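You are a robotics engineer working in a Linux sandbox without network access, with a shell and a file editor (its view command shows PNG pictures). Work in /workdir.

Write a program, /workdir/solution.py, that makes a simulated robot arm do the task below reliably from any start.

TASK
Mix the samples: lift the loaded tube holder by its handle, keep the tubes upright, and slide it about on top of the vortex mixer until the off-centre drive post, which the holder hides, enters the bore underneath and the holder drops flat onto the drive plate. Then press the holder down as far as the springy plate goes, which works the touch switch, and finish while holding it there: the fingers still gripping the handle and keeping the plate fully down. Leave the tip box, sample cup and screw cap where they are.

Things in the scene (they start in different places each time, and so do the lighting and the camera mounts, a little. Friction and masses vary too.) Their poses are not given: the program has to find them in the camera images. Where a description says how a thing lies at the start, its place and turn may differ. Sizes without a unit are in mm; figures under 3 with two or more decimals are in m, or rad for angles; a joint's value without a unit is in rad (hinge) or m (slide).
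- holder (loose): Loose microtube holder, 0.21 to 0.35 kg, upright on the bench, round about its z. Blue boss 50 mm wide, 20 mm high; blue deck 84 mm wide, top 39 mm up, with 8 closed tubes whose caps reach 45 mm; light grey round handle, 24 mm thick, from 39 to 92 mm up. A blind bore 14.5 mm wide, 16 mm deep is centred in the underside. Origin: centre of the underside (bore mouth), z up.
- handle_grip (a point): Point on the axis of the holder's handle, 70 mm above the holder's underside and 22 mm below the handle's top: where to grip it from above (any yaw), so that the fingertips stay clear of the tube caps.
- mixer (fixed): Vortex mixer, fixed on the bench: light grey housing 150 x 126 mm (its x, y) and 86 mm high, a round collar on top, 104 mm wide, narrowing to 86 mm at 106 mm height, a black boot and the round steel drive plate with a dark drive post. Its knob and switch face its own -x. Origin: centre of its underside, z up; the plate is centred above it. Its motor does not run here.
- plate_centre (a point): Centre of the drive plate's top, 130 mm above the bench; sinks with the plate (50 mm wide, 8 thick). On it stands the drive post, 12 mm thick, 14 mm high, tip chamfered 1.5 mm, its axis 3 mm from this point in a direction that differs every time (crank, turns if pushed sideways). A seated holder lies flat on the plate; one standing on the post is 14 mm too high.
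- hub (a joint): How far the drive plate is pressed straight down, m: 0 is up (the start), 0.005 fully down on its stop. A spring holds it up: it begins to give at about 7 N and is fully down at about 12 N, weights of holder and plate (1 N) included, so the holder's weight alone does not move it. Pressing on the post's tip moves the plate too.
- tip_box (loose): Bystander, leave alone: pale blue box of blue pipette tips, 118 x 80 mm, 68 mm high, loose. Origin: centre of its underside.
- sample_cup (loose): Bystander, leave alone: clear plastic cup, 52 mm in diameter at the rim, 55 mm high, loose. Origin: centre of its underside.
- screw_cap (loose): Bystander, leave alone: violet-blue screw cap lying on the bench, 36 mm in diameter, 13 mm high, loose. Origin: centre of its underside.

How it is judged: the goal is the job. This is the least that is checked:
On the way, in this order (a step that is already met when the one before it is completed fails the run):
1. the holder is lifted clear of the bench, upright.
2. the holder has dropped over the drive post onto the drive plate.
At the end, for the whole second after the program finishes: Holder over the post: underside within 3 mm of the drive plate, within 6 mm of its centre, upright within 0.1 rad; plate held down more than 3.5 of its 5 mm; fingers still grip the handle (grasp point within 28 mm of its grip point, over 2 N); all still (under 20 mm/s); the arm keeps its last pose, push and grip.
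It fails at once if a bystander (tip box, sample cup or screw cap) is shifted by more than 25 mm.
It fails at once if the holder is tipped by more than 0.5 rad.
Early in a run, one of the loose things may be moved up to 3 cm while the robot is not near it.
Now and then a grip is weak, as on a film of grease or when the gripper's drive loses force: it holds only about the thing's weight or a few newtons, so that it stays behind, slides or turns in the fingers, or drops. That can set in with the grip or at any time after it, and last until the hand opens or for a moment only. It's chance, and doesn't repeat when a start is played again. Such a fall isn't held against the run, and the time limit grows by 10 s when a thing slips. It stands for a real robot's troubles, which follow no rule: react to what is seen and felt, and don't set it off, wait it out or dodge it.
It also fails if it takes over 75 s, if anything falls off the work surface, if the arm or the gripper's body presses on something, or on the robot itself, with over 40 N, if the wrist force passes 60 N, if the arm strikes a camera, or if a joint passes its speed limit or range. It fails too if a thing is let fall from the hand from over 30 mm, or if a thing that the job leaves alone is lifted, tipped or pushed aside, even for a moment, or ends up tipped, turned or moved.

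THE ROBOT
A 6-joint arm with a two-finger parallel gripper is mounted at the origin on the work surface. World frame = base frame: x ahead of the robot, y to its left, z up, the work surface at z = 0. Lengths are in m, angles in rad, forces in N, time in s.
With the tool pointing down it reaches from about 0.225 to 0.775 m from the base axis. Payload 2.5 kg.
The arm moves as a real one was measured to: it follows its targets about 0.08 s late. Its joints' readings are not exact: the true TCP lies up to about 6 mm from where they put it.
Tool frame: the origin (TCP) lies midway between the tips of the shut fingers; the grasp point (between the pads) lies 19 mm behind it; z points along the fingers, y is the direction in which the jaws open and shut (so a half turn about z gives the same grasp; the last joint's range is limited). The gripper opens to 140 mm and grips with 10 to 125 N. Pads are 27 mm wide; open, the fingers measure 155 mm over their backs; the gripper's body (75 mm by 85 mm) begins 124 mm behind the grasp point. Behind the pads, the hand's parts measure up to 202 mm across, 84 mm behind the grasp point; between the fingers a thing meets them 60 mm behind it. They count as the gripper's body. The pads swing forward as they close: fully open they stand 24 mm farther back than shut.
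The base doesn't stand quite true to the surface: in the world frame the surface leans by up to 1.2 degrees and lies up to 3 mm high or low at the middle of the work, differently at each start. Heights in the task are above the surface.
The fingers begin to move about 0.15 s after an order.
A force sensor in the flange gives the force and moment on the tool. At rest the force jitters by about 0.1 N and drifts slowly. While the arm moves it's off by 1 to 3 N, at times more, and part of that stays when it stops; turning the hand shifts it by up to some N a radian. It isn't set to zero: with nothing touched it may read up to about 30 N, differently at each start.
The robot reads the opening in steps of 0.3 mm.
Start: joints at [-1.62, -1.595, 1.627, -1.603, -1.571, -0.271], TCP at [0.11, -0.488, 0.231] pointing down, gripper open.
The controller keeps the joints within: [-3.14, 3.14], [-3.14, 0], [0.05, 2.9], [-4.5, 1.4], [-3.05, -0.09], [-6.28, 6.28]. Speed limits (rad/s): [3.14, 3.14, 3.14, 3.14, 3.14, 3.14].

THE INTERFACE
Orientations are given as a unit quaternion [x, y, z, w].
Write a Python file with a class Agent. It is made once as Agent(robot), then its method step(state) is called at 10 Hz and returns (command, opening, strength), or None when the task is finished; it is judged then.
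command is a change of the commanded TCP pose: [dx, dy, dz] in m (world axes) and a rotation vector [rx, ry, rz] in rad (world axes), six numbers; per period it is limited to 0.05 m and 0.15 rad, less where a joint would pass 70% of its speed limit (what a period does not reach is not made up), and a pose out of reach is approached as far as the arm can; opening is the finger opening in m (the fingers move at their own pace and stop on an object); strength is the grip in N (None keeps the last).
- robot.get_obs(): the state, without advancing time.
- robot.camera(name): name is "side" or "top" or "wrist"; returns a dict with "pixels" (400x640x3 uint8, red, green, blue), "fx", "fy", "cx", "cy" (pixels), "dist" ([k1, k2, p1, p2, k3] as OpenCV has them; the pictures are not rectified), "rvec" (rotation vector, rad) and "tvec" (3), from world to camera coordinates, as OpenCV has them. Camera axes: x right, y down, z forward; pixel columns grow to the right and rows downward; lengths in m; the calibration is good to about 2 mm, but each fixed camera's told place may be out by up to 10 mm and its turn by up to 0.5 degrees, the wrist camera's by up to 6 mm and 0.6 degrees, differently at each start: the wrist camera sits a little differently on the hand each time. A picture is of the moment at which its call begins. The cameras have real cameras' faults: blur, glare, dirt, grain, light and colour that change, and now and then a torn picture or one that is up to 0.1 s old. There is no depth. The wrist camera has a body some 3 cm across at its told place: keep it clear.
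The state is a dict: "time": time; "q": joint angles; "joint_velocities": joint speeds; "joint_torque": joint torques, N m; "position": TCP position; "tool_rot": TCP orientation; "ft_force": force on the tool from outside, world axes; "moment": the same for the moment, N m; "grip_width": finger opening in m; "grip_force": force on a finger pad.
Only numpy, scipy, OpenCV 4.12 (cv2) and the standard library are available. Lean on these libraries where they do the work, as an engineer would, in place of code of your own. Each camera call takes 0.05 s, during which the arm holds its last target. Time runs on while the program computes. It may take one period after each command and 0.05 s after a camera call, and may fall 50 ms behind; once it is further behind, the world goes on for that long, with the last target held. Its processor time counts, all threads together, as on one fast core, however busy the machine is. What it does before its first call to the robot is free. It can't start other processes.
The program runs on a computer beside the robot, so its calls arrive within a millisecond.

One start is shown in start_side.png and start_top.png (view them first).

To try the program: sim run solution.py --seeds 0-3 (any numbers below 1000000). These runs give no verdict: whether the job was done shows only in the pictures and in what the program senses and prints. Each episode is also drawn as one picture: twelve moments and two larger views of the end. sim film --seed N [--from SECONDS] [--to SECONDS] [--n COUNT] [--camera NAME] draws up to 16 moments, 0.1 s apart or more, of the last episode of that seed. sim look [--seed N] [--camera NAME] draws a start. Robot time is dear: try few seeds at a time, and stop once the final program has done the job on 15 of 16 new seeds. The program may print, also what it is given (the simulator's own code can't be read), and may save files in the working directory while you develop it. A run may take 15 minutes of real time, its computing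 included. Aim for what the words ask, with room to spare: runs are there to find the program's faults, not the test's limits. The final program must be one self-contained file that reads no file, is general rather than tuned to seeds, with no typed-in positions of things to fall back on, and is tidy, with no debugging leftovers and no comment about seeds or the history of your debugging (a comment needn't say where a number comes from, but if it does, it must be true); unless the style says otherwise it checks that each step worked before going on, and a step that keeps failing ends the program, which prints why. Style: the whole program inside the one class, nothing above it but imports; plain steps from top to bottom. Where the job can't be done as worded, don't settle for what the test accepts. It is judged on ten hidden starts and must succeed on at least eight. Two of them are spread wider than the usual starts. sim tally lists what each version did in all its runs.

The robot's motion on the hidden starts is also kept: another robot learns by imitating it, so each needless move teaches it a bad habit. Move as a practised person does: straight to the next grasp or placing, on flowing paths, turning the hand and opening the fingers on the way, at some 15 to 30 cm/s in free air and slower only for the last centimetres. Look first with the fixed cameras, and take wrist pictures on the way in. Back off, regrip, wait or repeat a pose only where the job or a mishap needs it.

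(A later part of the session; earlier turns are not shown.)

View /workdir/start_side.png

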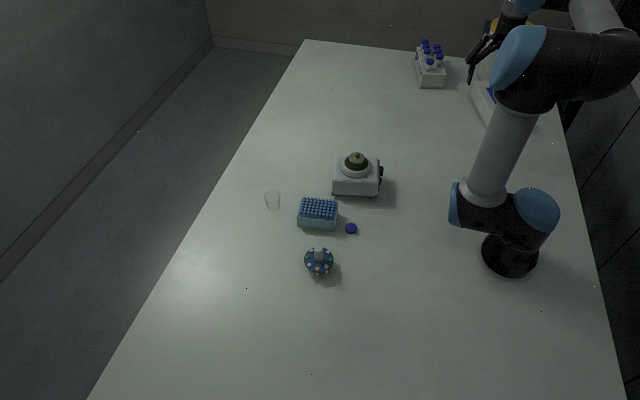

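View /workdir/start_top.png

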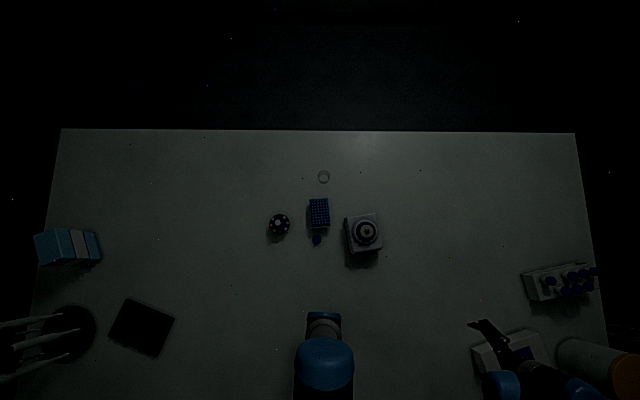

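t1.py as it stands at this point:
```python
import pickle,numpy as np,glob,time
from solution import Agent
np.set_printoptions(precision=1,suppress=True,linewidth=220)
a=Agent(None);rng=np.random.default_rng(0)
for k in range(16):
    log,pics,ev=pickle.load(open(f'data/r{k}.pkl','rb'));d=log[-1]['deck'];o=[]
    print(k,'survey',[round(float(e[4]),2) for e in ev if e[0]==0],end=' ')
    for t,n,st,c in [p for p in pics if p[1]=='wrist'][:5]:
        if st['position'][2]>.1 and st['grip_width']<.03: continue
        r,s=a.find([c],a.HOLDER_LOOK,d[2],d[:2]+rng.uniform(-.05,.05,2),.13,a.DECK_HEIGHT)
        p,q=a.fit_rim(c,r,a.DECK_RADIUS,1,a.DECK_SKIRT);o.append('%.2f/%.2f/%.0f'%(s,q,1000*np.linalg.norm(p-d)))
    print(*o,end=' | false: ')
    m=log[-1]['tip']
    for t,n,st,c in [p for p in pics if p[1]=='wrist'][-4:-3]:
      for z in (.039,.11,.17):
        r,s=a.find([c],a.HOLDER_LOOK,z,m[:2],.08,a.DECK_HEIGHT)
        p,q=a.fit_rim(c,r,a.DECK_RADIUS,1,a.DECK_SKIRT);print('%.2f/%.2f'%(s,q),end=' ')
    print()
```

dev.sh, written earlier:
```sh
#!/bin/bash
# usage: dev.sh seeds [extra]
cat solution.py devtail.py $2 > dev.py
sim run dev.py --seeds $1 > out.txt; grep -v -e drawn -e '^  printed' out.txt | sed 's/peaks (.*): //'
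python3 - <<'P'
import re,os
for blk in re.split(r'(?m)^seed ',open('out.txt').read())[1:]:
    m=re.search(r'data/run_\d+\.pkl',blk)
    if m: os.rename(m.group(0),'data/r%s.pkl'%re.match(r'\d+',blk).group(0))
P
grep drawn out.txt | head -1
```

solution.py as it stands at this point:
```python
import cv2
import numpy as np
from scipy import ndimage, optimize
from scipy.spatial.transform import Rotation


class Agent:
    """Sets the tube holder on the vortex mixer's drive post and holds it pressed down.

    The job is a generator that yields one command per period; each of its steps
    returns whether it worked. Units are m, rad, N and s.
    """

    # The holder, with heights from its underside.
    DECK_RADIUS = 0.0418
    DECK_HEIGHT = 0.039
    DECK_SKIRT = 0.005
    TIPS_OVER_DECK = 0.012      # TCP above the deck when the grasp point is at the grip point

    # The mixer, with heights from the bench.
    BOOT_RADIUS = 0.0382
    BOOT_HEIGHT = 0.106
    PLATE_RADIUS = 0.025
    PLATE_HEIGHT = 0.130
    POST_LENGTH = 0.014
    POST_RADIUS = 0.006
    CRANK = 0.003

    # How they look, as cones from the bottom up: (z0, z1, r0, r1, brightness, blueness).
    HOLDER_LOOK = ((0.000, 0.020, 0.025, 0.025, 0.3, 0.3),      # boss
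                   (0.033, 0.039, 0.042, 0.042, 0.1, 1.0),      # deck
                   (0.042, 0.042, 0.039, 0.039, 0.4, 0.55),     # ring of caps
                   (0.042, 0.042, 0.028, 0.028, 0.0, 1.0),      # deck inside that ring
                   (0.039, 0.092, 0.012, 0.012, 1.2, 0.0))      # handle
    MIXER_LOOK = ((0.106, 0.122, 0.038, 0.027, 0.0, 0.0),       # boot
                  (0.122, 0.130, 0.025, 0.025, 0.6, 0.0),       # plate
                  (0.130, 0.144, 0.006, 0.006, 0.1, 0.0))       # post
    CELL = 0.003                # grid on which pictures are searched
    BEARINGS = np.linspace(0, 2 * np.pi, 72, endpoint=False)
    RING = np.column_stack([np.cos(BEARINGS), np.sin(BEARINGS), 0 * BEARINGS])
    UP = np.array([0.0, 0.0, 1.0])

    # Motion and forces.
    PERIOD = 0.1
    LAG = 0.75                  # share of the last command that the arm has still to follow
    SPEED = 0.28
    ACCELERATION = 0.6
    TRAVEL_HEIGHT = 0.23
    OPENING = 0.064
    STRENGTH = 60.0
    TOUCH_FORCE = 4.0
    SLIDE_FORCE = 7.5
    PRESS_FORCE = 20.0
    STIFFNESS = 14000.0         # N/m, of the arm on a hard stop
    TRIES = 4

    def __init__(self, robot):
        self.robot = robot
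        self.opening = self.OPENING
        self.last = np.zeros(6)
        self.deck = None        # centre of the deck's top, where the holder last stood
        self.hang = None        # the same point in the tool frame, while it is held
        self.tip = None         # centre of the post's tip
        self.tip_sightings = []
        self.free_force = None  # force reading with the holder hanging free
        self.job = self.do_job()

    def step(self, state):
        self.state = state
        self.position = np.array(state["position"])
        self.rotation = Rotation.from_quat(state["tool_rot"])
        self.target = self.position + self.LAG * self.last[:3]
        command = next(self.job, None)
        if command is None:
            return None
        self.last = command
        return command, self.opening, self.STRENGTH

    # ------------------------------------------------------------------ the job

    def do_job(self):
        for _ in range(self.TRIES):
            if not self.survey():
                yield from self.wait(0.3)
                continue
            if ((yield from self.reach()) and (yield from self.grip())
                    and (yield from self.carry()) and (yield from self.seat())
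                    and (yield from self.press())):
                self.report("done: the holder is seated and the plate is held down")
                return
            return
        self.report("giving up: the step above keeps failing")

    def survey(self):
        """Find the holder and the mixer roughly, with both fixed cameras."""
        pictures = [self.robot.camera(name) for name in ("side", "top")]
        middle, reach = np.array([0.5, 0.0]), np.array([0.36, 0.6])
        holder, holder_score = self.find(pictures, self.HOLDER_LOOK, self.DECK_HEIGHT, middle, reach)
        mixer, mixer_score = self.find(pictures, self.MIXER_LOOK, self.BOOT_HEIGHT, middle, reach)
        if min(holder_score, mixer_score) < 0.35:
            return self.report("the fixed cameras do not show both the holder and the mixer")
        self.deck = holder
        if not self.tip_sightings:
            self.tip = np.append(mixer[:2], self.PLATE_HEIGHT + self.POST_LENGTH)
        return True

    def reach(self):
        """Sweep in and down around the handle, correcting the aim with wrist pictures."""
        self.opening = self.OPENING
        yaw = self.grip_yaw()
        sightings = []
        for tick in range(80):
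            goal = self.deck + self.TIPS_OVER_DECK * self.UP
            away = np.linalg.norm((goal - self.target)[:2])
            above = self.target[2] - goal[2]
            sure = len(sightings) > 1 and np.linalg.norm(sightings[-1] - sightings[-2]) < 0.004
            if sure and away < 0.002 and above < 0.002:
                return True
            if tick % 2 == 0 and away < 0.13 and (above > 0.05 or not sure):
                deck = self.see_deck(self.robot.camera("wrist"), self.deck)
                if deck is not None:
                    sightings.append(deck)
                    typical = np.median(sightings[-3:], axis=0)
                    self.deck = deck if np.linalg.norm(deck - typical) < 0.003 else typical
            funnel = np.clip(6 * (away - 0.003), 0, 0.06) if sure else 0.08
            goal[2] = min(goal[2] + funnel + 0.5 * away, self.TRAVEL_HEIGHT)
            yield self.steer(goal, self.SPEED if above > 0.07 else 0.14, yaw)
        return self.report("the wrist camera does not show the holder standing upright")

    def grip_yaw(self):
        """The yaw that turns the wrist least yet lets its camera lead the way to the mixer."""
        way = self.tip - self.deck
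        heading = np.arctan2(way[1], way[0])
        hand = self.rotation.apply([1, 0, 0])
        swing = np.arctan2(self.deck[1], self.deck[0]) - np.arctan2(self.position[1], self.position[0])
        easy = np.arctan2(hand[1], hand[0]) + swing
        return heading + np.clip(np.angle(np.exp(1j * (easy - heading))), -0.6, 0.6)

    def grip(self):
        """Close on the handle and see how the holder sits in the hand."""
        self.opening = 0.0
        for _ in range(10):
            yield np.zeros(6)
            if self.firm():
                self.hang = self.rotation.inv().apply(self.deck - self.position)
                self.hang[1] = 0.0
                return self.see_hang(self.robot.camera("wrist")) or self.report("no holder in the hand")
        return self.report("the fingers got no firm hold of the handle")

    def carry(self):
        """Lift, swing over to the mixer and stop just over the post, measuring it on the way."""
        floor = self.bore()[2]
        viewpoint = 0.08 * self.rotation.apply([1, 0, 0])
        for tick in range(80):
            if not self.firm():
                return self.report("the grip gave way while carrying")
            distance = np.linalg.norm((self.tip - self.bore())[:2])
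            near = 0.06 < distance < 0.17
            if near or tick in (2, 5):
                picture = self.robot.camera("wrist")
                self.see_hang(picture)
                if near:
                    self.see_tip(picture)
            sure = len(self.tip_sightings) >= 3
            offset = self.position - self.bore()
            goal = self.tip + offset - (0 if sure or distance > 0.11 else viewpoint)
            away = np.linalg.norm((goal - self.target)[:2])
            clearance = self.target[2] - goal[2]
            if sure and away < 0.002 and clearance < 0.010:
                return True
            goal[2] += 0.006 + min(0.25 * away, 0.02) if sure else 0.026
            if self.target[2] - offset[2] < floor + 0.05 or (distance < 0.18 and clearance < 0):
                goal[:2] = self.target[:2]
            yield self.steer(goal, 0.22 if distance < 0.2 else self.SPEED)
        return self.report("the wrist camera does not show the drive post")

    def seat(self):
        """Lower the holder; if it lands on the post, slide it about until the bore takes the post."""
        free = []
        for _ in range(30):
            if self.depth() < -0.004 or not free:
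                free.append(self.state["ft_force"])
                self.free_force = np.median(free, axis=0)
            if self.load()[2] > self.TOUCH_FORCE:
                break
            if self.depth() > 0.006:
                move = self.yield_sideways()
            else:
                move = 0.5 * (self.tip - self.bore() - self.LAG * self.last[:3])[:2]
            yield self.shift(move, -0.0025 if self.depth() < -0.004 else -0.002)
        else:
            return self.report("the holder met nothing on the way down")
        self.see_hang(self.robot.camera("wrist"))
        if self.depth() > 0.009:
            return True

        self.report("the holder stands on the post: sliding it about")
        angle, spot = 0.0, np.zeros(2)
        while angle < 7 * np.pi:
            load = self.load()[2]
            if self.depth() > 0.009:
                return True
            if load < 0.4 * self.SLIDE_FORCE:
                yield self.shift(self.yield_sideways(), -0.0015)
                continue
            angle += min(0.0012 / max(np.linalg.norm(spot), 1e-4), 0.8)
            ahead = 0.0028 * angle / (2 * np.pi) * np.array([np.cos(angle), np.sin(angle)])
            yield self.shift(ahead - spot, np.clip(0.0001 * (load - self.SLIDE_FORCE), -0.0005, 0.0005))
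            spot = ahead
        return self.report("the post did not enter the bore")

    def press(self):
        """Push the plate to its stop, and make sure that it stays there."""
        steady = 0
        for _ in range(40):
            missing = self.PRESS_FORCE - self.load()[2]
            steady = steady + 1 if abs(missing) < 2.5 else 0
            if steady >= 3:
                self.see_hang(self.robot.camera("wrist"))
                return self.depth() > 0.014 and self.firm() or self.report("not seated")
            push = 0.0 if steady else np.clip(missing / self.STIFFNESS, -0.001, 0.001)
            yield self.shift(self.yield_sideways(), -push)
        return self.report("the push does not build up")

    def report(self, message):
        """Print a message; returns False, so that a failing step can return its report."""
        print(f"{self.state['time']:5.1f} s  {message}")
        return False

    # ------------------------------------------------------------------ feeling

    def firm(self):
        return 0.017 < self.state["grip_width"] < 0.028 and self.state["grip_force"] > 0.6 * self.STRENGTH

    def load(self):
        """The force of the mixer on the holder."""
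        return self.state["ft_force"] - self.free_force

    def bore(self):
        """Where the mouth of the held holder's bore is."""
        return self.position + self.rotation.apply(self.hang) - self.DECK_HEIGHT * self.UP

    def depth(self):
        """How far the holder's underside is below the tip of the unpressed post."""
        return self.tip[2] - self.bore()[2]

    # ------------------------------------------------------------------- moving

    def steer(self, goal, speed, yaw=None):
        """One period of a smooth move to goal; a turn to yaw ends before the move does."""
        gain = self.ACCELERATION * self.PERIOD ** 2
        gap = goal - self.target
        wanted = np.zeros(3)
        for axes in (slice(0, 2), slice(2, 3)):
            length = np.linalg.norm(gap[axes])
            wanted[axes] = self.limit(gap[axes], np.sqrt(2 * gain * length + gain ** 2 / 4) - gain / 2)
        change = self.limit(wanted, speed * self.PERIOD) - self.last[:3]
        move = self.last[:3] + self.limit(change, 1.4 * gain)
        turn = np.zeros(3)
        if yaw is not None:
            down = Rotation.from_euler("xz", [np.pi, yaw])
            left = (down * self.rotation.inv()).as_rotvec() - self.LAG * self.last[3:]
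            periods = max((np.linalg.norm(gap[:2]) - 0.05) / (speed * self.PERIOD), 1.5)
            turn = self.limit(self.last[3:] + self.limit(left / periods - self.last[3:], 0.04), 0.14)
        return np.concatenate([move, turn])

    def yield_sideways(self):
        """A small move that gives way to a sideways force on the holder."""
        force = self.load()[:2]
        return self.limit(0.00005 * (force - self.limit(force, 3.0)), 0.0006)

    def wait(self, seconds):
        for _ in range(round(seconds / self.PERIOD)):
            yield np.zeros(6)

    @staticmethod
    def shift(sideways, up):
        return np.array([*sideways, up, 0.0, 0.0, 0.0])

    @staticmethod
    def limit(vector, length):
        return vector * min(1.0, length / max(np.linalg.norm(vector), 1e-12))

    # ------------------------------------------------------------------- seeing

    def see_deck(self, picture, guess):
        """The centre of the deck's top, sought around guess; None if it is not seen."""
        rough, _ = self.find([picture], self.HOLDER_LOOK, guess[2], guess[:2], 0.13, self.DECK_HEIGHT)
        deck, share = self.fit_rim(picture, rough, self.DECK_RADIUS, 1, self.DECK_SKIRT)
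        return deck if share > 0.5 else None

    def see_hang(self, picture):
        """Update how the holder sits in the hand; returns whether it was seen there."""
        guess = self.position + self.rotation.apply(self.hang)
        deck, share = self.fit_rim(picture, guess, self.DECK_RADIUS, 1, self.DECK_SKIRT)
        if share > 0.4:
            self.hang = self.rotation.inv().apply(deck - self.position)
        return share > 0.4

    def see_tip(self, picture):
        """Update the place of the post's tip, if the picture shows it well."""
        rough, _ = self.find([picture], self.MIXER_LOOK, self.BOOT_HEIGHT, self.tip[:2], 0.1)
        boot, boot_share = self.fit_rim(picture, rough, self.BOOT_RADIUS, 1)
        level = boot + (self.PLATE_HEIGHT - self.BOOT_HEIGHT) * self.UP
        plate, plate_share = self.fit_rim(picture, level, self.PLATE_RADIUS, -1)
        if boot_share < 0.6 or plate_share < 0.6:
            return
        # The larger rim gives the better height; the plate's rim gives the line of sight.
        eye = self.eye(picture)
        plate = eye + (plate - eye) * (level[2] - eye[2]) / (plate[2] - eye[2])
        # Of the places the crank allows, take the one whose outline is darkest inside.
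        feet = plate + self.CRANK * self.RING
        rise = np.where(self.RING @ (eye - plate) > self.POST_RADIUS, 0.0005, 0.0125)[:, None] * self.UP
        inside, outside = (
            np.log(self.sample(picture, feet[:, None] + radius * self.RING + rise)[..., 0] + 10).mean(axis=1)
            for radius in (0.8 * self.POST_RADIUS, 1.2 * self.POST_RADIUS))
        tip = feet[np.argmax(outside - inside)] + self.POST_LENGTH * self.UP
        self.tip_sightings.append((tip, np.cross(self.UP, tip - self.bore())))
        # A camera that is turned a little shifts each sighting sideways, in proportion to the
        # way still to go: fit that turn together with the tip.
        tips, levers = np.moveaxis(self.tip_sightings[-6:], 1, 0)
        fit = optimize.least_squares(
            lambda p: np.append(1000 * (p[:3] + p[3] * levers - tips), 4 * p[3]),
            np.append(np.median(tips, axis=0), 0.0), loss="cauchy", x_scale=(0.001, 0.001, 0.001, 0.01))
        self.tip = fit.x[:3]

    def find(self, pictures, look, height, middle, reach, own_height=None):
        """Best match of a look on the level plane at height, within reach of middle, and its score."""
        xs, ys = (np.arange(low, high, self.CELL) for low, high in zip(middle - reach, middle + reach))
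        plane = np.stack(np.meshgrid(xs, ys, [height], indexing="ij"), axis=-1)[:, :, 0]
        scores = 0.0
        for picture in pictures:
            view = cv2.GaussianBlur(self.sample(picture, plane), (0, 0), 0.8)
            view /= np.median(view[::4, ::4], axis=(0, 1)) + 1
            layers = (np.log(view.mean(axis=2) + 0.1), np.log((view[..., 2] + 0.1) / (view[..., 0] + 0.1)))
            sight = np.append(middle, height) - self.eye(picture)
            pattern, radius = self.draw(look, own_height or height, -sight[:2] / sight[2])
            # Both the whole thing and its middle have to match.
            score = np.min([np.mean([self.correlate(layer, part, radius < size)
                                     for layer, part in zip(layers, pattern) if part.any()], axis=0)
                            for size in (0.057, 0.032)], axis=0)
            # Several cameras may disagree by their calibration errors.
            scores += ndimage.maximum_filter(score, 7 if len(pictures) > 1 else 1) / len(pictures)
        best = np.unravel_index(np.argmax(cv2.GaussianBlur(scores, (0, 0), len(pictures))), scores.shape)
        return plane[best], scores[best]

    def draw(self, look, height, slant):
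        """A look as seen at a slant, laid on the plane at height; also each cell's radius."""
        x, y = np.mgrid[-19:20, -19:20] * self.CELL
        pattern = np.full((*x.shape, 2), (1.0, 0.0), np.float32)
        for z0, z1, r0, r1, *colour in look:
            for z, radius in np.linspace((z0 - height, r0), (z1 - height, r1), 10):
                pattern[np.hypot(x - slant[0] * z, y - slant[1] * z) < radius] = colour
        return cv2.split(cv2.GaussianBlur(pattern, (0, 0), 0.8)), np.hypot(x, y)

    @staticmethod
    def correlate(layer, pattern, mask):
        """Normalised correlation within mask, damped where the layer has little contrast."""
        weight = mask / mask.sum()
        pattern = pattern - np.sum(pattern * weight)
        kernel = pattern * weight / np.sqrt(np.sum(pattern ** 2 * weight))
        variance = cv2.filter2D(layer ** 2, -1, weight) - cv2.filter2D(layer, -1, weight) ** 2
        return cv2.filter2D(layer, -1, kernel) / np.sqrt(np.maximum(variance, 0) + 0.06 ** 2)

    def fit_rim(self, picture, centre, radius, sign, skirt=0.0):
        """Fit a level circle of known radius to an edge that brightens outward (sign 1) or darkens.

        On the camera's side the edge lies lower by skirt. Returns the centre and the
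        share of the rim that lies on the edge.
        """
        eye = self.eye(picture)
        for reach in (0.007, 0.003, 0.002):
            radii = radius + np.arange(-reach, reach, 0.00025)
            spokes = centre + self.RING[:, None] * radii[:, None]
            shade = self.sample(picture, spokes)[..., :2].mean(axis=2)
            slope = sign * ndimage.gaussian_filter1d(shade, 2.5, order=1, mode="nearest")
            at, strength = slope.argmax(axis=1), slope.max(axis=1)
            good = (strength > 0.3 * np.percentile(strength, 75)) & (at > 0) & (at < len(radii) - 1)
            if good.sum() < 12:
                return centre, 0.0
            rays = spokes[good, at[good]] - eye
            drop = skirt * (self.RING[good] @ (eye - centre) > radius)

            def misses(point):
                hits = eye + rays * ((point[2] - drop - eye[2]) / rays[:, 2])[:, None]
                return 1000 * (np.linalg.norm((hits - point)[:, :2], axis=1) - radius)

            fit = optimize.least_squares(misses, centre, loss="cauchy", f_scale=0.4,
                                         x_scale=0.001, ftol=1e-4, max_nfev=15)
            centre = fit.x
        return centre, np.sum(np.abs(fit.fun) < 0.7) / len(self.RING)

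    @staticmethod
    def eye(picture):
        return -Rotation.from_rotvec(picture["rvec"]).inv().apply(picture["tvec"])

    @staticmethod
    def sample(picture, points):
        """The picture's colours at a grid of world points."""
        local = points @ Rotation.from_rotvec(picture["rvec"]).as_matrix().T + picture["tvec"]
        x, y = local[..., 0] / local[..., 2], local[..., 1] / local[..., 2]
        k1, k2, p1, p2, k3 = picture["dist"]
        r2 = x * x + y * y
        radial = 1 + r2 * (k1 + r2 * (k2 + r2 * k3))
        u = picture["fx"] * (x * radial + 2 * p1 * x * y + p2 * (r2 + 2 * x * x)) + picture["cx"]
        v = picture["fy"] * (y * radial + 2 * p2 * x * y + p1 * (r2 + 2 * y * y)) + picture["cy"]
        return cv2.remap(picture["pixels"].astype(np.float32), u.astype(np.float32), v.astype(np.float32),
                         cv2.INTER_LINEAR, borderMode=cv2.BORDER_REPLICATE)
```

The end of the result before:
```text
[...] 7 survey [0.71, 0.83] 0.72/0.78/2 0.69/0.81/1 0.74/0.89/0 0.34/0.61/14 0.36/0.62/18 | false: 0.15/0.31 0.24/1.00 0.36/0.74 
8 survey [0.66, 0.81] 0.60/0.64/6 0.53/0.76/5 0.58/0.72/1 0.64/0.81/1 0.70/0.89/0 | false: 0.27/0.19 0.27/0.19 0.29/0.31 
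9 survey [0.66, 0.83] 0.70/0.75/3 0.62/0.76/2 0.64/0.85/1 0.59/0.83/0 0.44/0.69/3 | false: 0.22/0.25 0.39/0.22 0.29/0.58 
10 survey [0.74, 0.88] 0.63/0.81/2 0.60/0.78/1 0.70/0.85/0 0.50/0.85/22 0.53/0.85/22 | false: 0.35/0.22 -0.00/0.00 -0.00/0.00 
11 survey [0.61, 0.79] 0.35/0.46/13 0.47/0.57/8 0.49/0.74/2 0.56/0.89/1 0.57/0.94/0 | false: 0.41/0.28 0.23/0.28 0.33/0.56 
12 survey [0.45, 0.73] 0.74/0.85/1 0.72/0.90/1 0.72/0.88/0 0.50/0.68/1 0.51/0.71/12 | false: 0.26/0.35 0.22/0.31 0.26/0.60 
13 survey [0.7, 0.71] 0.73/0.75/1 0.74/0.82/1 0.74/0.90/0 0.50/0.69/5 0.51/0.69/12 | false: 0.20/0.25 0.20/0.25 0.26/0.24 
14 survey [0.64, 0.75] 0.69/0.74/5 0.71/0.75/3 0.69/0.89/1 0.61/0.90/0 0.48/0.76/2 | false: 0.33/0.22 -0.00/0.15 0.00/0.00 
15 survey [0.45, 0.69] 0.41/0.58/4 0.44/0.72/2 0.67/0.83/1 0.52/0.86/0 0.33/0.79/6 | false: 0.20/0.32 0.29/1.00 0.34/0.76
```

```bash
cd /workdir; cat > t2.py <<'E'
import pickle,numpy as np,cv2,sys,glob
from scipy import ndimage
from solution import Agent
a=Agent(None)
cap=[];mf=ndimage.maximum_filter
def spy(s,n): cap.append(s);return mf(s,n)
ndimage.maximum_filter=spy
for f in sorted(glob.glob('data/r[0-9]*.pkl'),key=lambda s:(len(s),s)):
    log,pics,ev=pickle.load(open(f,'rb'));P=[p[3] for p in pics[:2]];print(f,end=' ')
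    for look,z in ((a.HOLDER_LOOK,.039),(a.MIXER_LOOK,.106)):
        cap.clear();a.find(P,look,z,np.array([.5,0]),np.array([.36,.6]))
        print('|',*['%.2f'%s.max() for s in cap],np.subtract(*[np.unravel_index(s.argmax(),s.shape) for s in cap])*3,end=' ')
        for n in (7,11):
            C=sum(mf(s,n) for s in cap)/2;i,j=np.unravel_index(cv2.GaussianBlur(C,(0,0),2).argmax(),C.shape);v=C[i,j]
            C[max(i-20,0):i+20,max(j-20,0):j+20]=0;print('%.2f/%.2f'%(v,C.max()),end=' ')
    print()
E
python3 t2.py
```

```text
data/r0.pkl | 0.75 0.37 [-12 -12] 0.56/0.26 0.56/0.26 | 0.95 0.81 [-12  12] 0.88/0.30 0.88/0.32 
data/r1.pkl | 0.76 0.68 [  3 -15] 0.72/0.26 0.72/0.26 | 0.90 0.81 [  6 -15] 0.86/0.31 0.86/0.33 
data/r2.pkl | 0.69 0.55 [ 0 -3] 0.62/0.26 0.62/0.26 | 0.94 0.88 [ 3 15] 0.91/0.26 0.91/0.30 
data/r3.pkl | 0.74 0.68 [0 6] 0.71/0.26 0.71/0.26 | 0.87 0.73 [3 9] 0.80/0.31 0.80/0.32 
data/r4.pkl | 0.74 0.62 [ 3 -3] 0.68/0.26 0.68/0.26 | 0.92 0.82 [9 0] 0.87/0.30 0.87/0.32 
data/r5.pkl | 0.73 0.60 [ 0 12] 0.67/0.28 0.67/0.28 | 0.94 0.75 [ 0 -3] 0.85/0.35 0.85/0.38 
data/r6.pkl | 0.74 0.67 [6 3] 0.70/0.25 0.70/0.26 | 0.95 0.78 [3 3] 0.87/0.31 0.87/0.33 
data/r7.pkl | 0.72 0.71 [3 9] 0.71/0.26 0.71/0.28 | 0.87 0.79 [6 0] 0.83/0.35 0.83/0.42 
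data/r8.pkl | 0.72 0.60 [ -6 -15] 0.66/0.24 0.66/0.25 | 0.90 0.72 [-3 -9] 0.81/0.35 0.81/0.38 
data/r9.pkl | 0.75 0.66 [-15  21] 0.66/0.28 0.71/0.29 | 0.89 0.77 [-12  12] 0.83/0.31 0.83/0.39 
data/r10.pkl | 0.73 0.74 [-3  6] 0.74/0.25 0.74/0.25 | 0.94 0.84 [ 0 15] 0.88/0.30 0.89/0.30 
data/r11.pkl | 0.71 0.58 [21 -9] 0.61/0.24 0.64/0.25 | 0.92 0.74 [21 -3] 0.79/0.32 0.83/0.39 
data/r12.pkl | 0.40 0.74 [-408 -111] 0.45/0.26 0.49/0.26 | 0.67 0.79 [ 3 -3] 0.73/0.32 0.73/0.37 
data/r13.pkl | 0.77 0.64 [-15  -6] 0.70/0.23 0.70/0.23 | 0.89 0.53 [-15 -12] 0.71/0.33 0.71/0.36 
data/r14.pkl | 0.66 0.61 [ 9 -6] 0.64/0.26 0.64/0.27 | 0.74 0.76 [ 9 -9] 0.75/0.30 0.75/0.32 
data/r15.pkl | 0.39 0.65 [ -36 -378] 0.45/0.25 0.45/0.25 | 0.80 0.58 [-6  9] 0.69/0.31 0.69/0.33
```

```bash
cd /workdir; python3 - <<'E'
import pickle,numpy as np,cv2
T=[]
for k in (12,15):
    log,pics,ev=pickle.load(open(f'data/r{k}.pkl','rb'))
    T.append(np.hstack([cv2.resize(p[3]['pixels'][80:350,170:470,::-1],None,fx=2.5,fy=2.5,interpolation=cv2.INTER_CUBIC) for p in pics[:2]]))
cv2.imwrite('pics/z.png',np.vstack(T))
E
```

View /workdir/pics/z.png

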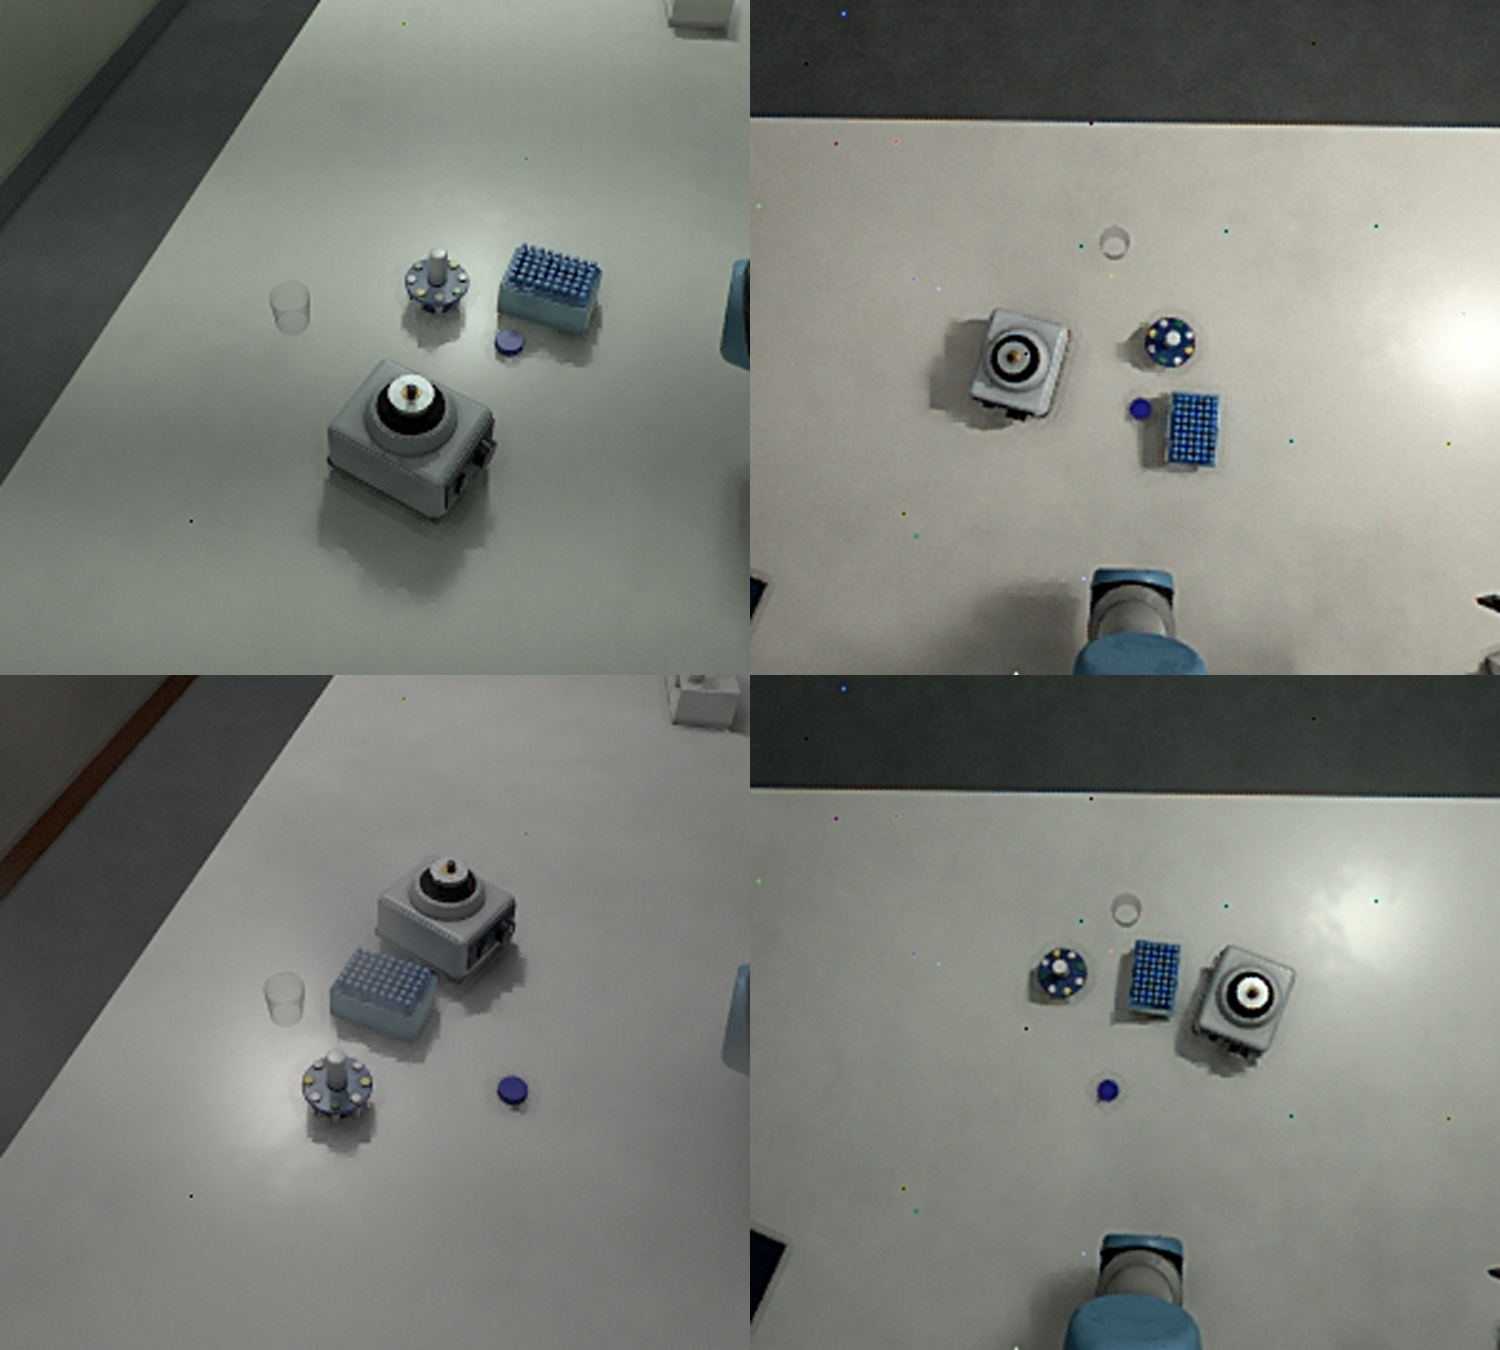

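```bash
cd /workdir; python3 - <<'E'
s=open('solution.py').read()
a=s.index("    def __init__"); b=s.index("    # ------------------------------------------------------------------- moving")
new='''    def __init__(self, robot):
        self.robot = robot
        self.opening = self.OPENING
        self.last = np.zeros(6)
        self.deck = None                # centre of the deck's top, where the holder last stood
        self.hang = np.zeros(3)         # the same point in the tool frame, while it is held
        self.hang_as_gripped = None
        self.tip = None                 # centre of the post's tip
        self.tip_sightings = []
        self.free_force = None          # force reading with the holder hanging free
        self.job = self.do_job()

    def step(self, state):
        self.state = state
        self.position = np.array(state["position"])
        self.rotation = Rotation.from_quat(state["tool_rot"])
        self.target = self.position + self.LAG * self.last[:3]
        command = next(self.job, None)
        if command is None:
            return None
        self.last = command
        return command, self.opening, self.STRENGTH

    # ------------------------------------------------------------------ the job

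    def do_job(self):
        for _ in range(self.TRIES):
            if self.survey():
                break
            yield from self.halt(0.3)
        else:
            return self.report("giving up: nothing to go for")

        for _ in range(self.TRIES):
            fine = self.holding() or ((yield from self.reach()) and (yield from self.grip()))
            if fine and not self.seated():
                fine = (yield from self.carry()) and (yield from self.seat())
            if fine and (yield from self.press()):
                return self.report("done: the holder is seated and the plate is held down")
            if not (yield from self.recover()):
                return self.report("giving up: the holder is not to be seen standing upright")
        return self.report("giving up: too many tries have failed")

    def survey(self):
        """Find the holder and the mixer roughly, with both fixed cameras."""
        pictures = [self.robot.camera(name) for name in ("side", "top")]
        middle, reach = np.array([0.5, 0.0]), np.array([0.36, 0.6])
        holder, holder_score = self.find(pictures, self.HOLDER_LOOK, self.DECK_HEIGHT, middle, reach)
        if holder_score < 0.33:
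            return self.report("the fixed cameras do not show the holder")
        self.deck = holder
        if self.tip is None:
            mixer, mixer_score = self.find(pictures, self.MIXER_LOOK, self.BOOT_HEIGHT, middle, reach)
            if mixer_score < 0.45:
                return self.report("the fixed cameras do not show the mixer")
            self.tip = np.append(mixer[:2], self.PLATE_HEIGHT + self.POST_LENGTH)
        return True

    def reach(self):
        """Sweep in and down around the handle, watching it with the wrist camera."""
        self.opening = self.OPENING
        yaw = self.grip_yaw()
        # An earlier grip has shown where the camera sees the middle of the jaws.
        offset = self.TIPS_OVER_DECK * self.UP - self.down(yaw).apply([0, self.hang[1], 0])
        sightings, sure, misses = [], False, 0
        for tick in range(100):
            away = np.linalg.norm((self.deck + offset - self.target)[:2])
            above = (self.target - self.deck - offset)[2]
            if sure and away < 0.002 and abs(above) < 0.002:
                return True
            if away < 0.13 and (above > 0.03 or not sure) and (tick % 2 == 0 or away < 0.01):
                deck = self.see_deck(self.robot.camera("wrist"), self.deck)
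                if deck is None:
                    misses += 1
                    sure = False
                else:
                    sightings.append(deck)
                    sure = len(sightings) > 1 and np.linalg.norm((deck - sightings[-2])[:2]) < 0.005
                    self.deck = np.append(deck[:2], np.median(sightings[-5:], axis=0)[2])
                if misses > 8:
                    break
            goal = self.deck + offset
            away = np.linalg.norm((goal - self.target)[:2])
            # Come down a funnel, and stay over the handle's top until the aim is certain.
            rise = np.clip(6 * (away - 0.003), 0, 0.06) if sure else np.clip(above, 0, 0.06)
            if away > 0.018 and above < 0.048:
                goal[:2], rise = self.target[:2], 0.06
            goal[2] += rise + min(0.5 * away, max(self.TRAVEL_HEIGHT - goal[2] - rise, 0))
            yield self.steer(goal, self.SPEED if above > 0.09 else 0.16, yaw)
        return self.report("the wrist camera does not show the holder")

    def grip_yaw(self):
        """The yaw that turns the wrist least yet lets its camera lead the way to the mixer."""
        hand, way = self.rotation.apply([1, 0, 0]), self.tip - self.deck
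        swing = np.arctan2(self.deck[1], self.deck[0]) - np.arctan2(self.position[1], self.position[0])
        easy = np.arctan2(hand[1], hand[0]) + swing
        if np.linalg.norm(way[:2]) < 0.1:
            return easy
        heading = np.arctan2(way[1], way[0])
        return heading + np.clip(np.angle(np.exp(1j * (easy - heading))), -0.6, 0.6)

    def grip(self):
        """Close on the handle and see how the holder sits in the hand."""
        self.opening = 0.0
        self.hang = self.hang_as_gripped = self.rotation.inv().apply(self.deck - self.target)
        for _ in range(8):
            if self.state["grip_width"] > 0.04:
                self.free_force = self.state["ft_force"] - self.HOLDER_WEIGHT * self.UP
            yield np.zeros(6)
            if self.firm():
                break
        else:
            return self.report("the fingers got no firm hold of the handle")
        if self.see_hang(self.robot.camera("wrist")) and abs(self.hang[0]) > 0.008:
            return self.report("the handle is at the edge of the pads")
        self.hang_as_gripped = self.hang
        return True

    def carry(self):
        """Lift, swing over to the mixer and stop just over the post, measuring it on the way."""
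        clear_height = min(self.bore()[2] + 0.05, self.tip[2] + 0.003)
        viewpoint = 0.08 * self.rotation.apply([1, 0, 0])
        for tick in range(80):
            if not self.holding():
                return self.report("the holder has slipped out of the fingers")
            distance = np.linalg.norm((self.tip - self.bore())[:2])
            in_view = 0.06 < distance < 0.17
            if in_view or tick in (2, 5) or not self.secure():
                picture = self.robot.camera("wrist")
                self.see_hang(picture)
                if in_view:
                    self.see_tip(picture)
            # Once under way, the mixer is the nearest safe place for a slipping holder.
            if not self.secure() and self.over(self.deck):
                return self.report("the grip is slipping as the holder is lifted")
            sure = len(self.tip_sightings) >= 3
            offset = self.position - self.bore()
            goal = self.tip + offset - (0 if sure or distance > 0.11 else viewpoint)
            away = np.linalg.norm((goal - self.target)[:2])
            clearance = self.target[2] - goal[2]
            if sure and away < 0.002 and 0 < clearance < 0.010:
                return True
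            goal[2] += 0.006 + min(0.25 * away, 0.02) if sure else 0.026
            if self.target[2] - offset[2] < clear_height or (distance < 0.18 and clearance < 0):
                goal[:2] = self.target[:2]
            yield self.steer(goal, 0.22 if distance < 0.2 else self.SPEED)
        return self.report("the wrist camera does not show the drive post")

    def seat(self):
        """Lower the holder; while it stands on the post, slide it in a spiral until the bore takes it."""
        free, angle, spot = [], 0.0, np.zeros(2)
        for _ in range(160):
            if not self.holding():
                return self.report("the holder has slipped out of the fingers")
            if self.seated() or not self.firm():
                self.see_hang(self.robot.camera("wrist"))
                if self.seated():
                    return True
            if not free or (angle == 0 and self.depth() < -0.004):
                free.append(self.state["ft_force"])
                self.free_force = np.median(free, axis=0)
            load = self.load()[2]
            if load > self.TOUCH_FORCE:
                angle += min(0.0012 / max(np.linalg.norm(spot), 0.001), 0.8)
                if angle > 7 * np.pi:
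                    break
                ahead = self.SPIRAL_PITCH * angle / (2 * np.pi) * np.array([np.cos(angle), np.sin(angle)])
                yield self.shift(ahead - spot, np.clip(0.0001 * (load - self.SLIDE_FORCE), -0.0005, 0.0005))
                spot = ahead
            elif angle == 0 and self.depth() < 0:
                yield self.shift(0.5 * (self.tip - self.bore() - self.LAG * self.last[:3])[:2], -0.0022)
            else:
                yield self.shift(self.give_way(), -0.002)
        self.tip_sightings.clear()
        return self.report("the post did not enter the bore")

    def press(self):
        """Push the plate to its stop, and make sure that it stays there."""
        steady = 0
        for _ in range(50):
            if not self.firm() or self.depth() > self.POST_LENGTH + self.PLATE_TRAVEL + 0.006:
                self.see_hang(self.robot.camera("wrist"))
                if not self.secure():
                    return self.report("the fingers are slipping on the handle")
            load = self.load()[2]
            steady = steady + 1 if abs(self.PRESS_FORCE - load) < 2.5 else 0
            if steady >= 3:
                self.see_hang(self.robot.camera("wrist"))
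                if self.depth() < self.POST_LENGTH:
                    return self.report("the holder is not flat on the plate")
                return self.secure() or self.report("the fingers have slipped on the handle")
            push = np.clip((self.PRESS_FORCE - load) / self.STIFFNESS, -0.001, 0.001)
            if load < self.TOUCH_FORCE:
                push = 0.0018
            yield self.shift(self.give_way(), 0.0 if steady else -push)
        return self.report("the push does not build up")

    # ------------------------------------------------------------------ mishaps

    def recover(self):
        """Get ready for another try; returns whether the holder is in the hand or has been found."""
        yield from self.halt()
        if self.holding():
            self.see_hang(self.robot.camera("wrist"))
            if not self.seated() and not self.over(self.deck):
                return True         # nothing safe to set it on: keep hold and try the post again
            if not self.seated():
                yield from self.set_back()
        if self.holding():
            self.deck = self.bore() + self.DECK_HEIGHT * self.UP
        elif self.opening == 0 and not self.over(self.deck):
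            self.deck = np.append(self.position[:2], self.DECK_HEIGHT)
        self.opening = self.OPENING
        yield from self.halt(0.4)
        if self.search(0.13):
            return True

        self.report("standing back to look for the holder")
        lookout = np.append((self.position - 0.1 * self.rotation.apply([1, 0, 0]))[:2], 0.27)
        for _ in range(30):
            if np.linalg.norm(lookout - self.target) < 0.003:
                break
            low = self.target[2] < self.deck[2] + 0.08
            yield self.steer(np.append(self.target[:2], lookout[2]) if low else lookout, self.SPEED)
        yield from self.halt(0.2)
        return self.search(0.13) or self.search(0.22) or self.survey()

    def set_back(self):
        """Lower the holder to where it was picked up."""
        for _ in range(40):
            gap = self.deck - self.DECK_HEIGHT * self.UP - self.bore()
            if not self.holding() or gap[2] > -0.004:
                break
            yield self.steer(self.position + gap + 0.002 * self.UP, 0.08)
            self.see_hang(self.robot.camera("wrist"))

    def search(self, reach):
        """Look for the holder near its last place, standing on the bench or on something else."""
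        picture = self.robot.camera("wrist")
        for height in (self.deck[2], *(self.DECK_HEIGHT + np.array([0.0, 0.07, self.PLATE_HEIGHT]))):
            deck = self.see_deck(picture, np.append(self.deck[:2], height), reach)
            if deck is not None:
                self.deck = deck
                return True
        return False

    def report(self, message):
        """Print a message; returns False, so that a failing step can return its report."""
        print(f"{self.state['time']:5.1f} s  {message}")
        return False

    # ------------------------------------------------------- the holder in hand

    def holding(self):
        return self.opening == 0 and 0.017 < self.state["grip_width"] < 0.028

    def firm(self):
        return self.holding() and self.state["grip_force"] > 0.7 * self.STRENGTH

    def secure(self):
        """Whether the grip is firm and the holder has neither slid nor turned between the pads."""
        return self.firm() and np.linalg.norm((self.hang - self.hang_as_gripped)[[0, 2]]) < 0.004

    def load(self):
        """The force of the mixer on the holder."""
        return self.state["ft_force"] - self.free_force

    def bore(self):
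        """Where the mouth of the bore is."""
        return self.position + self.rotation.apply(self.hang) - self.DECK_HEIGHT * self.UP

    def over(self, point):
        return np.linalg.norm((self.bore() - point)[:2]) < 0.03

    def depth(self):
        """How far the underside is below the tip of the unpressed post."""
        return self.tip[2] - self.bore()[2]

    def seated(self):
        """Whether the holder is lower than it could be standing on the post, even pressed down."""
        return self.over(self.tip) and self.depth() > self.PLATE_TRAVEL + 0.004

'''
s=s[:a]+new+s[b:]
s=s.replace("""            down = Rotation.from_euler("xz", [np.pi, yaw])
            left = (down * self""","""            left = (self.down(yaw) * self""")
s=s.replace("def yield_sideways","def give_way")
s=s.replace('''    def wait(self, seconds):
        for _ in range(round(seconds / self.PERIOD)):
            yield np.zeros(6)
''','''    def halt(self, seconds=0.1):
        """Brake, then stand still for a while."""
        while np.linalg.norm(self.last[:3]) > 0.015:
            yield self.last / 2
        for _ in range(round(seconds / self.PERIOD)):
            yield np.zeros(6)

    @staticmethod
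    def down(yaw):
        return Rotation.from_euler("xz", [np.pi, yaw])
''')
a=s.index("    def see_deck"); b=s.index("    def see_tip")
s=s[:a]+'''    def see_deck(self, picture, guess, reach=0.13):
        """The centre of the deck's top, sought around guess; None if it is not seen."""
        rough, _ = self.find([picture], self.HOLDER_LOOK, guess[2], guess[:2], reach, self.DECK_HEIGHT)
        deck, share = self.fit_rim(picture, rough, self.DECK_RADIUS, 1, self.DECK_SKIRT)
        return deck if share > 0.5 and self.is_blue(picture, deck) else None

    def see_hang(self, picture):
        """Update how the holder sits in the hand; returns whether it was seen there."""
        for slide in (0.0, 0.015, -0.012, 0.03):
            guess = self.position + self.rotation.apply(self.hang) - slide * self.UP
            deck, share = self.fit_rim(picture, guess, self.DECK_RADIUS, 1, self.DECK_SKIRT)
            if share > 0.42 and self.is_blue(picture, deck):
                self.hang = self.rotation.inv().apply(deck - self.position)
                return True
        return False

    def is_blue(self, picture, deck):
        """Whether the ring between handle and caps is blue, as on the deck but not on the mixer."""
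        colours = self.sample(picture, deck + 0.023 * self.RING[None])[0] + 10
        light = np.median(picture["pixels"][::16, ::16], axis=(0, 1)) + 10
        return np.percentile(colours[:, 2] / colours[:, 0], 75) > 1.2 * light[2] / light[0]

'''+s[b:]
a=s.index("            # Both the whole thing"); b=s.index("            # Several cameras")
s=s[:a]+'''            pairs = [(layer, part) for layer, part in zip(layers, pattern) if part.any()]
            # The whole has to match, and so has its middle: in colour, if it has any, as glare spoils brightness.
            whole = np.mean([self.correlate(*pair, radius < 0.057) for pair in pairs], axis=0)
            score = np.minimum(whole, self.correlate(*pairs[-1], radius < 0.032))
'''+s[b:]
s=s.replace("7 if len(pictures) > 1","9 if len(pictures) > 1")
s=s.replace("""    TIPS_OVER_DECK""","""    HOLDER_WEIGHT = 2.7
    TIPS_OVER_DECK""",1)
s=s.replace("""    POST_LENGTH = 0.014
""","""    PLATE_TRAVEL = 0.005
    POST_LENGTH = 0.014
""",1)
s=s.replace("""    STIFFNESS =""","""    SPIRAL_PITCH = 0.0028
    STIFFNESS =""",1).replace("TRIES = 4","TRIES = 5")
open('solution.py','w').write(s)
E
sed -i 's/(7,11)/(9,)/' t2.py; python3 t2.py
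cat > t3.py <<'E'
import pickle,numpy as np
from scipy.spatial.transform import Rotation as R
from solution import Agent
a=Agent(None)
for k in range(16):
    log,pics,ev=pickle.load(open(f'data/r{k}.pkl','rb'));o=[]
    for t,n,st,c in pics[2:]:
        E=[e for e in ev if e[0]==t and e[1]=='rim' and e[2]==.0418]
        if not E: continue
        col=a.sample(c,E[0][3]+.023*a.RING[None])[0]+10;l=np.median(c['pixels'][::16,::16],axis=(0,1))+10
        o.append('%.1f/%.2f'%(np.percentile(col[:,2]/col[:,0],75)/(l[2]/l[0]),E[0][4]))
    print(k,*o)
E
python3 t3.py; python3 t1.py | cut -d'|' -f1
```

```text
data/r0.pkl | 0.75 0.35 [-12  -6] 0.55/0.30 | 0.95 0.81 [-12  12] 0.88/0.32 
data/r1.pkl | 0.76 0.59 [  3 -15] 0.68/0.30 | 0.90 0.81 [  6 -15] 0.86/0.32 
data/r2.pkl | 0.69 0.55 [ 0 -3] 0.62/0.30 | 0.94 0.88 [ 3 15] 0.91/0.28 
data/r3.pkl | 0.74 0.60 [3 6] 0.67/0.38 | 0.87 0.73 [3 9] 0.80/0.32 
data/r4.pkl | 0.74 0.53 [6 0] 0.63/0.32 | 0.92 0.82 [9 0] 0.87/0.31 
data/r5.pkl | 0.70 0.56 [3 9] 0.63/0.30 | 0.94 0.75 [ 0 -3] 0.85/0.36 
data/r6.pkl | 0.74 0.60 [6 3] 0.67/0.35 | 0.95 0.78 [3 3] 0.87/0.31 
data/r7.pkl | 0.72 0.66 [0 9] 0.69/0.37 | 0.87 0.79 [6 0] 0.83/0.37 
data/r8.pkl | 0.73 0.47 [ -6 -12] 0.60/0.26 | 0.90 0.72 [-3 -9] 0.81/0.35 
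data/r9.pkl | 0.68 0.60 [-12  21] 0.64/0.38 | 0.89 0.77 [-12  12] 0.83/0.33 
data/r10.pkl | 0.73 0.70 [-3  6] 0.72/0.28 | 0.94 0.84 [ 0 15] 0.89/0.30 
data/r11.pkl | 0.69 0.47 [21 -9] 0.58/0.32 | 0.92 0.74 [21 -3] 0.83/0.35 
data/r12.pkl | 0.42 0.72 [ 6 -9] 0.57/0.25 | 0.67 0.79 [ 3 -3] 0.73/0.32 
data/r13.pkl | 0.76 0.54 [-12  -6] 0.65/0.35 | 0.89 0.53 [-15 -12] 0.71/0.35 
data/r14.pkl | 0.69 0.55 [ 9 -9] 0.62/0.27 | 0.74 0.76 [ 9 -9] 0.75/0.30 
data/r15.pkl | 0.50 0.62 [-471 -321] 0.49/0.30 | 0.80 0.58 [-6  9] 0.69/0.31 
0 1.5/0.51 1.5/0.71 1.5/0.81 1.6/0.88 1.6/0.79 1.6/0.78 1.6/0.76 1.7/0.71 1.7/0.69 1.7/0.67 1.7/0.71 1.7/0.67 1.7/0.57 1.7/0.60 1.7/0.60
1 1.7/0.79 1.7/0.68 1.7/0.88 1.7/0.89 1.7/0.94 1.7/0.76 1.7/0.76 1.7/0.76 1.7/0.62 1.8/0.68 1.8/0.58 1.8/0.64 1.8/0.67 1.8/0.50 1.8/0.58
2 1.4/0.43 1.5/0.58 1.6/0.74 1.6/0.81 1.5/0.78 1.5/0.74 1.5/0.74 1.6/0.71 1.6/0.62 1.6/0.58 1.6/0.61 1.6/0.54 1.6/0.60 1.6/0.67
3 1.8/0.75 1.9/0.76 1.9/0.83 2.0/0.81 2.0/0.71 2.0/0.74 2.0/0.76 2.0/0.67 2.0/0.69 2.0/0.67 1.9/0.57 1.9/0.56 1.9/0.53 1.9/0.57
4 1.9/0.85 1.9/0.85 1.9/0.85 1.9/0.85 2.0/0.71 2.0/0.71 2.0/0.71 1.9/0.71 1.9/0.67 2.0/0.61 2.0/0.68 2.0/0.58 1.9/0.71 1.9/0.67
5 1.9/0.82 2.0/0.86 2.0/0.92 2.0/0.83 1.9/0.65 1.9/0.69 1.9/0.69 1.9/0.64 1.9/0.49 1.9/0.44 2.0/0.58 1.9/0.56 2.0/0.58 1.9/0.60
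6 1.8/0.74 1.7/0.65 1.5/0.74 1.7/0.89 1.6/0.72 1.6/0.71 1.7/0.71 1.7/0.58 1.6/0.69 1.6/0.64 1.6/0.62 1.6/0.54 1.6/0.58 1.6/0.67
7 1.7/0.78 1.9/0.82 1.9/0.89 1.2/0.62 1.2/0.61 1.2/0.60 1.2/0.60 1.2/0.61 1.2/0.61 1.3/0.61 1.3/0.61 1.3/0.43 1.3/0.43
8 1.9/0.62 1.9/0.76 1.9/0.72 1.9/0.81 2.0/0.89 2.0/0.75 2.0/0.75 2.0/0.75 2.0/0.51 2.0/0.62 2.0/0.50 2.0/0.57 2.0/0.56 1.9/0.75 2.0/0.75
9 1.7/0.75 1.7/0.76 1.7/0.85 1.7/0.83 1.7/0.69 1.6/0.71 1.7/0.72 1.8/0.71 1.8/0.61 1.8/0.51 1.8/0.64 1.8/0.60 1.8/0.61
10 1.8/0.81 1.8/0.76 1.8/0.86
11 1.8/0.47 1.9/0.54 1.8/0.72 1.6/0.89 1.5/0.94 1.4/0.78 1.4/0.79 1.4/0.79 1.5/0.76 1.5/0.74 1.5/0.71 1.5/0.78 1.5/0.68 1.5/0.71
12 1.9/0.85 2.0/0.89 2.0/0.88 1.9/0.68 1.9/0.69 2.0/0.69 2.0/0.64 2.0/0.64 2.0/0.65 2.0/0.68 2.0/0.71 2.0/0.71 2.0/0.62 2.1/0.71 2.1/0.69
13 1.9/0.75 1.9/0.82 2.0/0.90 1.9/0.69 1.9/0.69 1.9/0.71 2.0/0.67 2.0/0.62 2.0/0.54 2.0/0.60 2.0/0.54 2.0/0.58 2.0/0.62
14 1.7/0.69 1.8/0.75 1.9/0.89 1.8/0.90 1.9/0.76 1.9/0.76
15 1.5/0.57 1.5/0.72 1.6/0.83 1.7/0.86 1.7/0.79 1.7/0.79 1.7/0.81 1.7/0.61 1.7/0.61 1.7/0.50 1.7/0.56 1.7/0.56 1.7/0.56 1.7/0.60
0 survey [0.56, 0.88] 0.45/0.51/5 0.47/0.72/2 0.59/0.82/0 0.62/0.88/1 0.52/0.79/2 
1 survey [0.72, 0.86] 0.59/0.79/28 0.68/0.62/9 0.75/0.88/1 0.72/0.89/0 0.69/0.94/0 
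2 survey [0.62, 0.91] 0.36/0.47/9 0.45/0.57/1 0.55/0.75/0 0.58/0.81/0 0.51/0.78/1 
3 survey [0.71, 0.8] 0.71/0.74/3 0.64/0.78/1 0.73/0.83/0 0.59/0.81/1 0.49/0.71/1 
4 survey [0.68, 0.87] 0.75/0.82/4 0.65/0.88/2 0.68/0.85/1 0.74/0.85/0 0.44/0.71/1 
5 survey [0.67, 0.85] 0.72/0.82/3 0.69/0.85/2 0.74/0.92/1 0.62/0.83/0 0.40/0.65/2 
6 survey [0.7, 0.87] 0.59/0.72/4 0.54/0.64/4 0.56/0.76/1 0.62/0.88/0 0.39/0.74/2 
7 survey [0.71, 0.83] 0.72/0.78/2 0.69/0.81/1 0.72/0.89/0 0.30/0.36/144 0.32/0.36/26 
8 survey [0.66, 0.81] 0.60/0.64/6 0.53/0.76/5 0.58/0.72/1 0.64/0.81/1 0.70/0.89/0 
9 survey [0.66, 0.83] 0.68/0.75/3 0.55/0.76/2 0.57/0.85/1 0.56/0.83/0 0.37/0.69/3 
10 survey [0.74, 0.88] 0.65/0.79/2 0.63/0.78/1 0.70/0.85/0 0.52/0.85/22 0.53/0.85/22 
11 survey [0.61, 0.79] 0.35/0.46/13 0.46/0.56/8 0.51/0.71/2 0.49/0.89/1 0.51/0.94/0 
12 survey [0.45, 0.73] 0.71/0.85/1 0.71/0.90/1 0.72/0.88/0 0.47/0.68/1 0.51/0.69/12 
13 survey [0.7, 0.71] 0.71/0.75/1 0.71/0.82/1 0.72/0.90/0 0.46/0.69/5 0.50/0.69/12 
14 survey [0.64, 0.75] 0.68/0.69/5 0.70/0.75/3 0.67/0.89/1 0.61/0.90/0 0.46/0.76/2 
15 survey [0.45, 0.69] 0.41/0.58/4 0.44/0.72/2 0.67/0.83/1 0.44/0.86/0 0.29/0.79/6
```

```bash
cd /workdir; python3 - <<'E'
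s=open('solution.py').read()
a=s.index("            pairs = [(layer"); b=s.index("            # Several cameras")
s=s[:a]+'''            # Both the whole thing and its middle have to match.
            score = np.min([np.mean([self.correlate(layer, part, radius < size)
                                     for layer, part in zip(layers, pattern) if part.any()], axis=0)
                            for size in (0.057, 0.032)], axis=0)
'''+s[b:]
s=s.replace("colours[:, 0], 75)","colours[:, 0], 85)").replace("holder_score < 0.33","holder_score < 0.32")
open('solution.py','w').write(s)
E
./dev.sh 7,10,14,1 || true
```

```text
seed 7: ran (10.0 s, 0.15 s of it while the program computed)
  {'wrist_N': 19.33, 'joint_speed': 0.24}
      8.7 s  done: the holder is seated and the plate is held down
    data/run_1799214125098133734.pkl hang [ 0.4 -0.8 11.1]
    depth 19.9 load [-5.  -2.2 20.5] off [0.3 0.2]
seed 10: ran (10.3 s, 0.15 s of it while the program computed)
  {'wrist_N': 17.09, 'joint_speed': 0.26}
      8.9 s  done: the holder is seated and the plate is held down
    data/run_1799214125334760054.pkl hang [-0.3 -4.  11.2]
    depth 18.6 load [-4.3  2.2 18.9] off [ 0.2 -0. ]
seed 14: ran (9.7 s, 0.15 s of it while the program computed)
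  {'wrist_N': 17.57, 'joint_speed': 0.33}
      8.3 s  done: the holder is seated and the plate is held down
    data/run_1799214125142893126.pkl hang [-0.6  1.5 12. ]
    depth 20.5 load [-5.5 -0.9 19.8] off [ 0.2 -0.2]
seed 1: ran (9.96 s, 0.16 s of it while the program computed)
  {'wrist_N': 18.74, 'joint_speed': 0.26}
      8.6 s  done: the holder is seated and the plate is held down
    data/run_1799214125200951548.pkl hang [ 0.3 -3.9 11.4]
    depth 19.5 load [-4.3 -1.4 21.1] off [0.4 0.7]
4 run
seed 1 drawn, picture: /workdir/pics/film_36_1.png
```

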